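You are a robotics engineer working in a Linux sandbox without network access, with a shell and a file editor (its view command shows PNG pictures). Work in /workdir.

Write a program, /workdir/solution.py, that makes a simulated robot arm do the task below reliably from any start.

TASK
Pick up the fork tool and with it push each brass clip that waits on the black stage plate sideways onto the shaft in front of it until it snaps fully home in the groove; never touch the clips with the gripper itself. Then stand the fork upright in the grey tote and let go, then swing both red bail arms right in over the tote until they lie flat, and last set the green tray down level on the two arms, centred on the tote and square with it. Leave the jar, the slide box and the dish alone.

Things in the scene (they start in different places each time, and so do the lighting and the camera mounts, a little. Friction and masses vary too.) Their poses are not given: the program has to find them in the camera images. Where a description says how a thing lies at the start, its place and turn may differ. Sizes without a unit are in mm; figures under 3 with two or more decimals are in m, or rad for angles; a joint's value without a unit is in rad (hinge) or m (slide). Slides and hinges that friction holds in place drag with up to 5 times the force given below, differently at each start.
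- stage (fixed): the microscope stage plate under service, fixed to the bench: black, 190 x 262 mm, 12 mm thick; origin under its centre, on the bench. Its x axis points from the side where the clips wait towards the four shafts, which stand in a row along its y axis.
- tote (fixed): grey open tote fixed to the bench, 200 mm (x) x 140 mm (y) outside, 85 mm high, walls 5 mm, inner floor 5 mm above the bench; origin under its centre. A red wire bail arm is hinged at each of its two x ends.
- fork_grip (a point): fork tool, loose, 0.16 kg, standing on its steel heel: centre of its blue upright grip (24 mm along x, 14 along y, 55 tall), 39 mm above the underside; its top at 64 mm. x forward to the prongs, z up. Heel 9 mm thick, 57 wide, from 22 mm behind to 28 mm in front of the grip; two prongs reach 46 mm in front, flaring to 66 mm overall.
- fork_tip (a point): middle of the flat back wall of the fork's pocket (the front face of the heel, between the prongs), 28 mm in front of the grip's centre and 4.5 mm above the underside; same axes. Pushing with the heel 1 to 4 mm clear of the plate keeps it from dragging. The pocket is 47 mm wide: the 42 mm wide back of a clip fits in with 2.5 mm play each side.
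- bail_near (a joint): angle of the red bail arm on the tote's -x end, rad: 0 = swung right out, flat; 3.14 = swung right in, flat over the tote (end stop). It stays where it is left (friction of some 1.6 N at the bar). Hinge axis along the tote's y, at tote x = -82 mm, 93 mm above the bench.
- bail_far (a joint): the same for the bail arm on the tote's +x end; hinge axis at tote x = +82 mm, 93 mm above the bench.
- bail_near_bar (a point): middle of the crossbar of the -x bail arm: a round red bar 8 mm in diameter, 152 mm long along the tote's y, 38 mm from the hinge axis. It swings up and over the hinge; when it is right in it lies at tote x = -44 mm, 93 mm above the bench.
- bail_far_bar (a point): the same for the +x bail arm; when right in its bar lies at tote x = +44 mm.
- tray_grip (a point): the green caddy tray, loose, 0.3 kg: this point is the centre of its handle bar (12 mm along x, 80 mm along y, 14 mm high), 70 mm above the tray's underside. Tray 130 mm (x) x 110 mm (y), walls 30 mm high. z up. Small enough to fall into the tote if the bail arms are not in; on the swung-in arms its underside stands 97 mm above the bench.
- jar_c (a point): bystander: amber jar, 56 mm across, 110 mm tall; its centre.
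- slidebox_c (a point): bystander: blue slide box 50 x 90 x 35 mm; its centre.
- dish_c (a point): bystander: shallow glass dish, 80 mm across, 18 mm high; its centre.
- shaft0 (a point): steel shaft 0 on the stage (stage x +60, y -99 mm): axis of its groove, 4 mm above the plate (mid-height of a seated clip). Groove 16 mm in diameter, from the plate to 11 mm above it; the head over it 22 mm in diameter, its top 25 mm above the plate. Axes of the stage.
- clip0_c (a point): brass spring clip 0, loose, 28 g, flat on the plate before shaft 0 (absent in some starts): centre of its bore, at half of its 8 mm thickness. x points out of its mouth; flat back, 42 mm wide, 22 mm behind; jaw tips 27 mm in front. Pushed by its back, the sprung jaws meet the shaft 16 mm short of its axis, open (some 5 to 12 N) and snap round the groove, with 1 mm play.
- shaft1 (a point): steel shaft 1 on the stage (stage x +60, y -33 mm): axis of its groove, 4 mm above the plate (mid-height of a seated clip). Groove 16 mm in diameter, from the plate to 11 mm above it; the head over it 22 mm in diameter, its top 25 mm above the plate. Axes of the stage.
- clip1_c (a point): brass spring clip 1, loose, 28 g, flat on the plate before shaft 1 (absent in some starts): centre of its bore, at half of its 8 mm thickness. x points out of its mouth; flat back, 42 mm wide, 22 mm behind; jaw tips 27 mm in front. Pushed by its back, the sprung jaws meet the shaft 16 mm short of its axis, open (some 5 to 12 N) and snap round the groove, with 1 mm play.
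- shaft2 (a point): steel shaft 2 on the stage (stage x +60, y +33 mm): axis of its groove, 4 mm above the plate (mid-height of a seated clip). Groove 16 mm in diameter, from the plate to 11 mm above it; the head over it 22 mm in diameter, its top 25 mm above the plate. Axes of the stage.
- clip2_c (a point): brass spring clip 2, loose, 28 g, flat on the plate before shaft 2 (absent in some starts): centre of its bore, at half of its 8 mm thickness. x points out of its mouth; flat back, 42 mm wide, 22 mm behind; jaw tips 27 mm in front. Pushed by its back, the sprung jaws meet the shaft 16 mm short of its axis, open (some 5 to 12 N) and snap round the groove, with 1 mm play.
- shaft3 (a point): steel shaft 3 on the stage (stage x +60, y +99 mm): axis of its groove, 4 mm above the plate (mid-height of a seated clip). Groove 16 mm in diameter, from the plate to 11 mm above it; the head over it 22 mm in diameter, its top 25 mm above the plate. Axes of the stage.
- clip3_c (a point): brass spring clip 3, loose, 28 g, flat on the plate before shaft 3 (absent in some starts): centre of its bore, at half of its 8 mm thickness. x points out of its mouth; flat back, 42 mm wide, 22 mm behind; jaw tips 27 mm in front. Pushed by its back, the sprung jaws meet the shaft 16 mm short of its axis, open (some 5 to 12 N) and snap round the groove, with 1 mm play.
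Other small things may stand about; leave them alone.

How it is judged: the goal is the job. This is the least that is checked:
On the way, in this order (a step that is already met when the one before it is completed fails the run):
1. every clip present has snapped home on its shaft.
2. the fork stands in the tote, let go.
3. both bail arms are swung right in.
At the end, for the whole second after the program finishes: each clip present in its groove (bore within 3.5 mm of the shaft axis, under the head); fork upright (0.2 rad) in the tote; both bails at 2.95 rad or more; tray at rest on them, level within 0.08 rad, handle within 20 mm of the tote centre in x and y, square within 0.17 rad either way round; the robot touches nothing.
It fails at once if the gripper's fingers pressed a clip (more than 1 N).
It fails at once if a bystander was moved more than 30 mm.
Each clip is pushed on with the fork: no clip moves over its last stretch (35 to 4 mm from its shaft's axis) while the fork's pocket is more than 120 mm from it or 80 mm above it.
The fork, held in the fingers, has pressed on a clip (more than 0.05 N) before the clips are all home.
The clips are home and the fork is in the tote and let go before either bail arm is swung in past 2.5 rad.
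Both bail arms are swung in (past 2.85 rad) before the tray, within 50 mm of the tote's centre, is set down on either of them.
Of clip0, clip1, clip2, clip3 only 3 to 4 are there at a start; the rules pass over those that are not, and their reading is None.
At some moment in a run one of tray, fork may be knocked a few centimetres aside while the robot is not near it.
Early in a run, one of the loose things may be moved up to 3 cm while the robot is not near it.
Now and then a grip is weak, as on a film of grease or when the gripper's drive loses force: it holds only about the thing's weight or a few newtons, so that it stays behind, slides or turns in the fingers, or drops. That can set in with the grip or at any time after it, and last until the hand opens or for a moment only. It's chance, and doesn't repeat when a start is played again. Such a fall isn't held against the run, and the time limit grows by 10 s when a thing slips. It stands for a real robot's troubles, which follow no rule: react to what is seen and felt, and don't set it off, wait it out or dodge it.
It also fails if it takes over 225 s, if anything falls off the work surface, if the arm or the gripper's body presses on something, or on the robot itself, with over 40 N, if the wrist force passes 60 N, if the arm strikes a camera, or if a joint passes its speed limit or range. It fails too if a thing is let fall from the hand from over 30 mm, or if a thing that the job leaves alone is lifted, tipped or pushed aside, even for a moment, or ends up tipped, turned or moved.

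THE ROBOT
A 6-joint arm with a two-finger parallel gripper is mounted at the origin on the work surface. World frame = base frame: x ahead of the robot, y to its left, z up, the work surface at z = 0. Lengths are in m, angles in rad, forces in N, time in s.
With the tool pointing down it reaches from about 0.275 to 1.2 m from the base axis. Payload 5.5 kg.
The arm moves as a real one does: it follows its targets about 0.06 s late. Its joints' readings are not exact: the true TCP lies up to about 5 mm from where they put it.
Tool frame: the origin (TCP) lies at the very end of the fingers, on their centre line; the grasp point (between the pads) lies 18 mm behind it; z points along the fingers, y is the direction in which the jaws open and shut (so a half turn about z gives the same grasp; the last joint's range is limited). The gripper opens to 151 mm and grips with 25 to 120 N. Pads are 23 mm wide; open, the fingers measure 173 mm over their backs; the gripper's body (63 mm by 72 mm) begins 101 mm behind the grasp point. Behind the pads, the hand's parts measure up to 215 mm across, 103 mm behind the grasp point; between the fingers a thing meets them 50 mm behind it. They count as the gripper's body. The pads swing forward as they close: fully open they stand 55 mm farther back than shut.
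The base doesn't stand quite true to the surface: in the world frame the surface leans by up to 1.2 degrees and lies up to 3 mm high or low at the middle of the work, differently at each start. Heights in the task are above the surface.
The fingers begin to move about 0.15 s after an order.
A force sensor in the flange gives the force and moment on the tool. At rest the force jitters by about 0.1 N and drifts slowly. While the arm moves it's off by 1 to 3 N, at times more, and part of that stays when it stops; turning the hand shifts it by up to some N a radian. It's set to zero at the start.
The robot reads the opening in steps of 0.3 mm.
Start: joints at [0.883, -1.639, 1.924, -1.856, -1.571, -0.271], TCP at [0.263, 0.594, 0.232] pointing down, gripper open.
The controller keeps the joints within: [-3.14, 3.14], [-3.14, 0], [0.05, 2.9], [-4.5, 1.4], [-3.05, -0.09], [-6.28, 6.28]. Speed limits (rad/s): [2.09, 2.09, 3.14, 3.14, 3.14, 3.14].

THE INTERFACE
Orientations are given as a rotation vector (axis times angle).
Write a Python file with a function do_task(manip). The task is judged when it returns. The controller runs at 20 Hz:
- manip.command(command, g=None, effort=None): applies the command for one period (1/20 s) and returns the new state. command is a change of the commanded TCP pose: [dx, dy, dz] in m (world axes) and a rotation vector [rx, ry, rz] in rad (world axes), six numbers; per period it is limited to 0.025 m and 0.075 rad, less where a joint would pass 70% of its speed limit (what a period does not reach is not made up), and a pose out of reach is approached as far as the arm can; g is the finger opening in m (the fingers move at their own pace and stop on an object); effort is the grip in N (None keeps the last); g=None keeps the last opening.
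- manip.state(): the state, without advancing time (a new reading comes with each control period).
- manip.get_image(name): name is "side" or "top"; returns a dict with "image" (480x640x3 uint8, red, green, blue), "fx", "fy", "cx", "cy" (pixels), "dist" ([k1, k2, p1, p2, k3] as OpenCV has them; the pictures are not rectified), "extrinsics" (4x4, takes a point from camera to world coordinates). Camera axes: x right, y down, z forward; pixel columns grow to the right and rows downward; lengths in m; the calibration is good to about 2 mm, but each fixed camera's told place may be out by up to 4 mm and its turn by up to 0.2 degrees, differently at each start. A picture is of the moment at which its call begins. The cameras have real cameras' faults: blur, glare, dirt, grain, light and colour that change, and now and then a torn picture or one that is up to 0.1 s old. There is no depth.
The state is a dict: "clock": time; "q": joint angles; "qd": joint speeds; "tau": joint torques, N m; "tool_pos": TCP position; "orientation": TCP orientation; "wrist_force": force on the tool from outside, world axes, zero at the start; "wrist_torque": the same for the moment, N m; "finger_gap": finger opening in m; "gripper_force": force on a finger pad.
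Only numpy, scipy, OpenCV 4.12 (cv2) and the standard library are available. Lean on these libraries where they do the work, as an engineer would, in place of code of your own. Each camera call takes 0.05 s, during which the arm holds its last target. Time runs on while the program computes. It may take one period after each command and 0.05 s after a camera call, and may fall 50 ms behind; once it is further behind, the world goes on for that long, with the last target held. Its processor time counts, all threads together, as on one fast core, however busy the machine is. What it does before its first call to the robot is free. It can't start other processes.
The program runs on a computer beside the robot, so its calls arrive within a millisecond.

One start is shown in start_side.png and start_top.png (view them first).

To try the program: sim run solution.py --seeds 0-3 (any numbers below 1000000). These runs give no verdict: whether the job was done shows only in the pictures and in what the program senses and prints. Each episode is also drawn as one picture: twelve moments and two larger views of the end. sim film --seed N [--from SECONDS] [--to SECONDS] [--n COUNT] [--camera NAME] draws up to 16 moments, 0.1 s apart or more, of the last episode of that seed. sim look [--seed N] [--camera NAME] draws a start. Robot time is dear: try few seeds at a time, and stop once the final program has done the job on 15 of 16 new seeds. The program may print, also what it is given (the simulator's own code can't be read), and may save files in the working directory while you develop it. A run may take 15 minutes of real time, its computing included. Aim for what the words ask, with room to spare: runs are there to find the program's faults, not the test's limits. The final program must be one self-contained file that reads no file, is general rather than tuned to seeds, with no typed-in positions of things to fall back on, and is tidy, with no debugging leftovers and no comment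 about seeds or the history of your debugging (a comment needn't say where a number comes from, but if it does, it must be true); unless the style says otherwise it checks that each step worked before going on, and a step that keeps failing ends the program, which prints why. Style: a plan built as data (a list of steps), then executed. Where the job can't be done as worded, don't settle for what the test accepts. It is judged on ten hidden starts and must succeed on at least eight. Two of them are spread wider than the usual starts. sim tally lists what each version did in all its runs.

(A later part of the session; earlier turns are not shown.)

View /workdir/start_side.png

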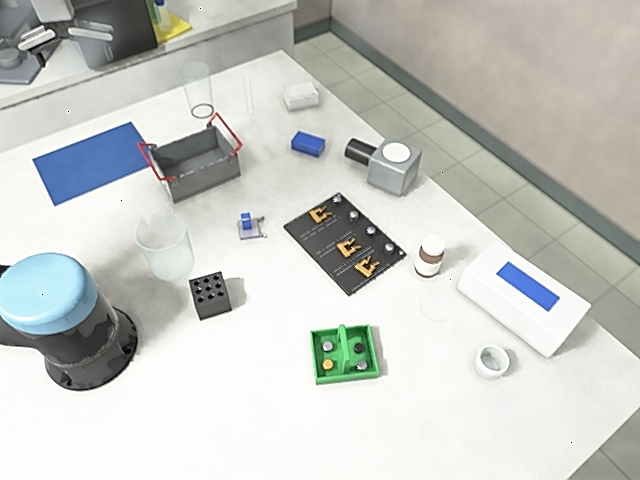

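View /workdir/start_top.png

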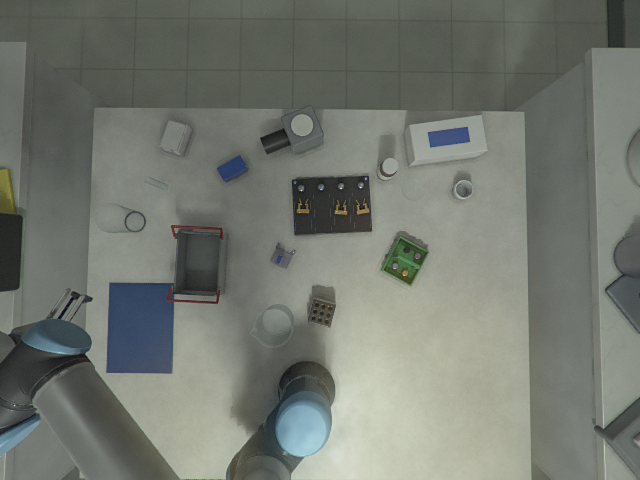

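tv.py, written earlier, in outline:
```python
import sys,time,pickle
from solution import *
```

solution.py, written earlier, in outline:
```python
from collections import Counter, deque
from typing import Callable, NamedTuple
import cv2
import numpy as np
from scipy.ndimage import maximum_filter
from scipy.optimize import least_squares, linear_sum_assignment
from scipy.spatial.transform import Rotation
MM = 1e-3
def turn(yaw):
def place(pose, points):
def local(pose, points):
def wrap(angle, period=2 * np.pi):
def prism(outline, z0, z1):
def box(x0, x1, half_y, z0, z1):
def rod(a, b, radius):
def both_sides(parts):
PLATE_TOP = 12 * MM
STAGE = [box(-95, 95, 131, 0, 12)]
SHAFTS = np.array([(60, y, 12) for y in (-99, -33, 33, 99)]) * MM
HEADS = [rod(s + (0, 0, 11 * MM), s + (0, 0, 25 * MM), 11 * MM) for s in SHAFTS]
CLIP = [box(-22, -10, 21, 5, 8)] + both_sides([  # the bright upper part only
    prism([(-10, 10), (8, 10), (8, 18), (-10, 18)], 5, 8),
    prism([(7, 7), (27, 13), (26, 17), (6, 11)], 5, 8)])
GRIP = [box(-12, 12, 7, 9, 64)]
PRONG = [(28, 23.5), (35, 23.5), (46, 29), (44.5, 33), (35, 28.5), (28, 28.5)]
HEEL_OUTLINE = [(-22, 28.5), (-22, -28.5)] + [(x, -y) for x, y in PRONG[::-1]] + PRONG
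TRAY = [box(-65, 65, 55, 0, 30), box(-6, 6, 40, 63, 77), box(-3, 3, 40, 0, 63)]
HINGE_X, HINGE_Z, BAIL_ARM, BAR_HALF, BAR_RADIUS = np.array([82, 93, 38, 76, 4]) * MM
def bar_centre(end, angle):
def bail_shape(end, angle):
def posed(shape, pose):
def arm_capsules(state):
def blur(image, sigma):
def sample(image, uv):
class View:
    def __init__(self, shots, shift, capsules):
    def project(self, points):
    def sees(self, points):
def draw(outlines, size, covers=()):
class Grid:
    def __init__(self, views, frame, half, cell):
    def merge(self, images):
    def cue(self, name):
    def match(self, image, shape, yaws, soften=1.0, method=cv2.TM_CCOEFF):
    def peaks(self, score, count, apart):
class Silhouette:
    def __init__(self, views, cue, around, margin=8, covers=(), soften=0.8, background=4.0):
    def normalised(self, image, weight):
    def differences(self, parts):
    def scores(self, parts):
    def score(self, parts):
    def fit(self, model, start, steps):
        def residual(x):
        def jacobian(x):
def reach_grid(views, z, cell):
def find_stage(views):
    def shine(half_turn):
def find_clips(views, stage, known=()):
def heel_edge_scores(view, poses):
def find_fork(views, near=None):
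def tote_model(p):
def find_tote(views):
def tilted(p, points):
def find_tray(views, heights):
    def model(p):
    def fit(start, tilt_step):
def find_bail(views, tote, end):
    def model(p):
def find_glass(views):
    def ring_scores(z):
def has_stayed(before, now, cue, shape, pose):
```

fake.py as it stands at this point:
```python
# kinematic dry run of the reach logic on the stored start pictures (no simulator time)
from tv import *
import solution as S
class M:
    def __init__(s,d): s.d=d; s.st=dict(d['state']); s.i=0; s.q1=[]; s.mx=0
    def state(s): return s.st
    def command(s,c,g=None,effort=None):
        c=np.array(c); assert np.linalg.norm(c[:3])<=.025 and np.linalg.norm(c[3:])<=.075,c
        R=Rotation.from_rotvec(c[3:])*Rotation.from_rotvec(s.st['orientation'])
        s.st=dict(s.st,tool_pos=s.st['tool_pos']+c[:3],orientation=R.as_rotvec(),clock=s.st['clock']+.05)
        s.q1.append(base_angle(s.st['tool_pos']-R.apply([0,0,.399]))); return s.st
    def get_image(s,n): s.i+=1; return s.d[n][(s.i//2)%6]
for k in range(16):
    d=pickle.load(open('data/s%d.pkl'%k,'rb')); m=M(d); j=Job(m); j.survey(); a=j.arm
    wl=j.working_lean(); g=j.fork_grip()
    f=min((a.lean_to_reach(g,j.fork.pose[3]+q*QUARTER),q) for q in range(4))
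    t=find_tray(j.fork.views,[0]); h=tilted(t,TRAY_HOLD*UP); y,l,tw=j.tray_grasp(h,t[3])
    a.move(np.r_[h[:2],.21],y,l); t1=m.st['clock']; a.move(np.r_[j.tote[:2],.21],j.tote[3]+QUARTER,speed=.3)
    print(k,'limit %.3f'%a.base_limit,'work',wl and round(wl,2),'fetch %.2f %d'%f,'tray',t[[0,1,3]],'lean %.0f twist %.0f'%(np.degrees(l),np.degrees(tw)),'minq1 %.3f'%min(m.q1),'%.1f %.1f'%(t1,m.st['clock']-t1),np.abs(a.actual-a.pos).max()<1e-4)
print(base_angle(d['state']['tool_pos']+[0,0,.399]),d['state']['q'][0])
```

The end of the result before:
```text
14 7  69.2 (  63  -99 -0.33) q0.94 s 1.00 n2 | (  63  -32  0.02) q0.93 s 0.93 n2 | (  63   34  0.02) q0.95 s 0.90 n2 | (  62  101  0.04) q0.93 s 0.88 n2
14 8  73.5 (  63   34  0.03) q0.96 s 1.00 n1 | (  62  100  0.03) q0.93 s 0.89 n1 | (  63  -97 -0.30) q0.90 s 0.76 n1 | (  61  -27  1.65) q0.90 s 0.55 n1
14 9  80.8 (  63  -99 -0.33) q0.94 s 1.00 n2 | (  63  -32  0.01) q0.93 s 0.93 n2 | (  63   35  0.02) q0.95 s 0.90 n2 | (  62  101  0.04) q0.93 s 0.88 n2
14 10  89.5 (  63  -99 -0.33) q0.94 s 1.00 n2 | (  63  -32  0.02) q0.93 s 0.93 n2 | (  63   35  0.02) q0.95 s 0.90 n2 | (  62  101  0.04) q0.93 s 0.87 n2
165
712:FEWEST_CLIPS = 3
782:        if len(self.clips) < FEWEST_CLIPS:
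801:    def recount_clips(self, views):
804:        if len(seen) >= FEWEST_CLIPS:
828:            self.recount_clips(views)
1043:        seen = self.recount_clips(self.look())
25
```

```bash
cd /workdir && cat > sv.py <<'P'
import sys
from tv import *
import solution as S
src=open('fake.py').read(); exec(src[src.index('class M'):src.index('for k in')])
rows=[]
for k in range(int(sys.argv[1]),int(sys.argv[2])):
    d=pickle.load(open('data/s%d.pkl'%k,'rb')); m=M(d); j=Job(m)
    try:
        r=j.survey(); a=j.arm; V=j.fork.views
        poses,q=find_stage(V); tq=find_tote(V)[2]
        cq=[round(float(max(Silhouette(V,"brass",posed(CLIP,p),3,posed(HEADS,j.stage),1.0).scores(posed(CLIP,p)))),2) for p in [np.r_[place(j.stage,c[:3]),c[3]+j.stage[3]] for c in j.clips.values()]]
        wl=j.working_lean(); g=j.fork_grip()
        f=min((a.lean_to_reach(g,j.fork.pose[3]+q_*QUARTER),q_) for q_ in range(2))
        t=find_tray(V,[0]); h=tilted(t,TRAY_HOLD*UP); y,l,tw=j.tray_grasp(h,t[3])
        print(k,'st q%.2f'%q,'dshift',((j.shifts['top']-j.shifts['side'])*1e3).round(0)[:2],'clips',sorted(j.clips),cq,'tote q%.2f z%.0f'%(tq,j.tote[2]*1e3),'lim %.2f'%a.base_limit,'work',wl and round(wl,2),'fetch %.2f'%f[0],'fz %.0f'%(j.fork.pose[2]*1e3),'tray z%.0f lean %.0f tw %.0f'%(t[2]*1e3,np.degrees(l),np.degrees(tw)),t[4:])
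    except Exception as e:
        print(k,'EXC',repr(e)); continue
    row=[]
    for v,c in zip(V,('top','side')):
        im=np.mean([x['image'] for x in d[c]],0).astype(np.uint8)[:,:,::-1].copy(); st=j.stage
        row+=[ov(v,im,posed(STAGE,st),3,180),
          ov(v,im,posed([prism(HEEL_OUTLINE,9,9)[:14],GRIP[0][4:]],j.fork.pose),6,180,hull=False),
          ov(v,im,tote_model(np.r_[j.tote,j.bails[-1],j.bails[1]]),6,180),ov(v,im,posed(TRAY[:2],t),4,180)]
    gl=find_glass(V); im2=ov(v,im,[np.array([[.15,.0,0],[.32,.2,.15]])] if gl is None else [rod(gl[0],gl[0]+[0,0,1e-4],gl[1])],45,180)
    cv2.putText(im2,str(k)+(' none' if gl is None else ''),(3,15),0,.5,(0,0,255),1); row.append(im2)
    rows.append(np.hstack(row))
cv2.imwrite(sys.argv[3],np.vstack(rows))
P
for i in 0 1 2 3; do OMP_NUM_THREADS=1 python3 sv.py $((200+6*i)) $((206+6*i)) sv$i.png > sv$i.txt & done; wait; cat sv?.txt
```

```text
200 st q0.65 dshift [6. 9.] clips [0, 2, 3] [0.95, 0.95, 0.94] tote q0.95 z0 lim -3.14 work 0.0 fetch 0.00 fz -3 tray z2 lean 0 tw 0 [0. 0.]
201 st q0.56 dshift [ 3. -1.] clips [0, 1, 2] [0.96, 0.95, 0.96] tote q0.96 z4 lim -0.63 work 0.28 fetch 0.19 fz 1 tray z-1 lean 35 tw -3 [0. 0.]
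202 st q0.43 dshift [3. 2.] clips [0, 1, 2, 3] [0.96, 0.95, 0.95, 0.93] tote q0.90 z3 lim -0.60 work 0.19 fetch 0.19 fz 0 tray z-2 lean 35 tw -9 [0. 0.]
203 st q0.60 dshift [ 2. -3.] clips [0, 1, 2] [0.97, 0.95, 0.96] tote q0.94 z3 lim -3.14 work 0.0 fetch 0.00 fz 0 tray z4 lean 0 tw 0 [0. 0.]
204 st q0.48 dshift [-2.  2.] clips [0, 1, 2, 3] [0.96, 0.94, 0.94, 0.94] tote q0.94 z6 lim -0.61 work 0.0 fetch 0.00 fz 2 tray z-0 lean 53 tw -15 [0. 0.]
205 st q0.46 dshift [ 1. -0.] clips [0, 1, 2] [0.95, 0.95, 0.95] tote q0.95 z-1 lim -0.58 work None fetch 0.35 fz -6 tray z-3 lean 37 tw -9 [0. 0.]
206 st q0.61 dshift [ 1. -3.] clips [0, 1, 3] [0.96, 0.96, 0.96] tote q0.95 z-0 lim -0.63 work 0.17 fetch 0.10 fz 2 tray z-2 lean 43 tw -3 [0. 0.]
207 st q0.50 dshift [3. 3.] clips [0, 1, 2, 3] [0.95, 0.96, 0.96, 0.97] tote q0.95 z1 lim -0.57 work None fetch 0.10 fz 6 tray z5 lean 49 tw -12 [0. 0.]
208 st q0.61 dshift [8. 1.] clips [0, 1, 2, 3] [0.95, 0.96, 0.94, 0.96] tote q0.93 z3 lim -0.59 work 0.0 fetch 0.00 fz 0 tray z-0 lean 35 tw -3 [0. 0.]
209 st q0.51 dshift [3. 5.] clips [0, 1, 2, 3] [0.94, 0.96, 0.95, 0.93] tote q0.94 z2 lim -0.61 work 0.12 fetch 0.00 fz 5 tray z5 lean 62 tw -18 [0. 0.]
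210 st q0.52 dshift [-1. 10.] clips [0, 1, 2, 3] [0.94, 0.95, 0.96, 0.95] tote q0.94 z-2 lim -0.62 work None fetch 0.37 fz 4 tray z5 lean 60 tw -21 [0. 0.]
211 st q0.59 dshift [3. 1.] clips [1, 2, 3] [0.94, 0.95, 0.93] tote q0.94 z5 lim -3.14 work 0.0 fetch 0.00 fz 4 tray z3 lean 0 tw 0 [0. 0.]
212 st q0.46 dshift [-1. -2.] clips [1, 2, 3] [0.97, 0.95, 0.94] tote q0.95 z-3 lim -0.59 work 0.03 fetch 0.03 fz 3 tray z8 lean 33 tw -3 [0. 0.]
213 st q0.50 dshift [-1. -7.] clips [1, 2, 3] [0.95, 0.95, 0.93] tote q0.94 z2 lim -0.60 work 0.23 fetch 0.00 fz -1 tray z3 lean 50 tw 0 [0. 0.]
214 st q0.55 dshift [7. 7.] clips [0, 1, 2, 3] [0.95, 0.94, 0.92, 0.88] tote q0.92 z5 lim -3.14 work 0.0 fetch 0.00 fz -1 tray z-1 lean 0 tw 0 [0. 0.]
215 st q0.45 dshift [5. 3.] clips [1, 2, 3] [0.95, 0.96, 0.96] tote q0.92 z-1 lim -0.62 work 0.09 fetch 0.09 fz 4 tray z3 lean 31 tw -9 [0. 0.]
216 st q0.43 dshift [-0. -9.] clips [1, 2, 3] [0.94, 0.94, 0.93] tote q0.94 z1 lim -3.14 work 0.0 fetch 0.00 fz 5 tray z12 lean 0 tw 0 [0. 0.]
217 st q0.64 dshift [-2. -6.] clips [0, 1, 3] [0.94, 0.95, 0.96] tote q0.96 z-1 lim -0.58 work None fetch 0.56 fz 9 tray z6 lean 35 tw -6 [0. 0.]
218 st q0.40 dshift [-3.  2.] clips [0, 2, 3] [0.91, 0.91, 0.91] tote q0.93 z4 lim -0.59 work None fetch 0.40 fz 11 tray z16 lean 50 tw -15 [0. 0.]
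219 st q0.60 dshift [ 2. -5.] clips [0, 1, 2, 3] [0.96, 0.95, 0.94, 0.95] tote q0.96 z3 lim -0.59 work 0.0 fetch 0.00 fz 1 tray z-0 lean 19 tw -3 [0. 0.]
220 st q0.55 dshift [ -5. -12.] clips [0, 1, 2, 3] [0.94, 0.95, 0.93, 0.94] tote q0.96 z5 lim -3.14 work 0.0 fetch 0.00 fz 3 tray z1 lean 0 tw 0 [0. 0.]
221 st q0.41 dshift [ 3. -6.] clips [0, 1, 2, 3] [0.95, 0.95, 0.95, 0.93] tote q0.91 z-3 lim -0.58 work 0.16 fetch 0.16 fz 5 tray z9 lean 48 tw -9 [0. 0.]
222 st q0.43 dshift [-2. -3.] clips [0, 1, 2, 3] [0.96, 0.96, 0.95, 0.94] tote q0.94 z-1 lim -0.62 work 0.02 fetch 0.02 fz 7 tray z6 lean 34 tw -3 [0. 0.]
223 st q0.48 dshift [-1. -2.] clips [1, 2, 3] [0.95, 0.95, 0.95] tote q0.94 z-1 lim -0.57 work None fetch 0.28 fz -1 tray z1 lean 60 tw -24 [0. 0.]
```

View /workdir/sv0.png

View /workdir/sv1.png

View /workdir/sv2.png

View /workdir/sv3.png

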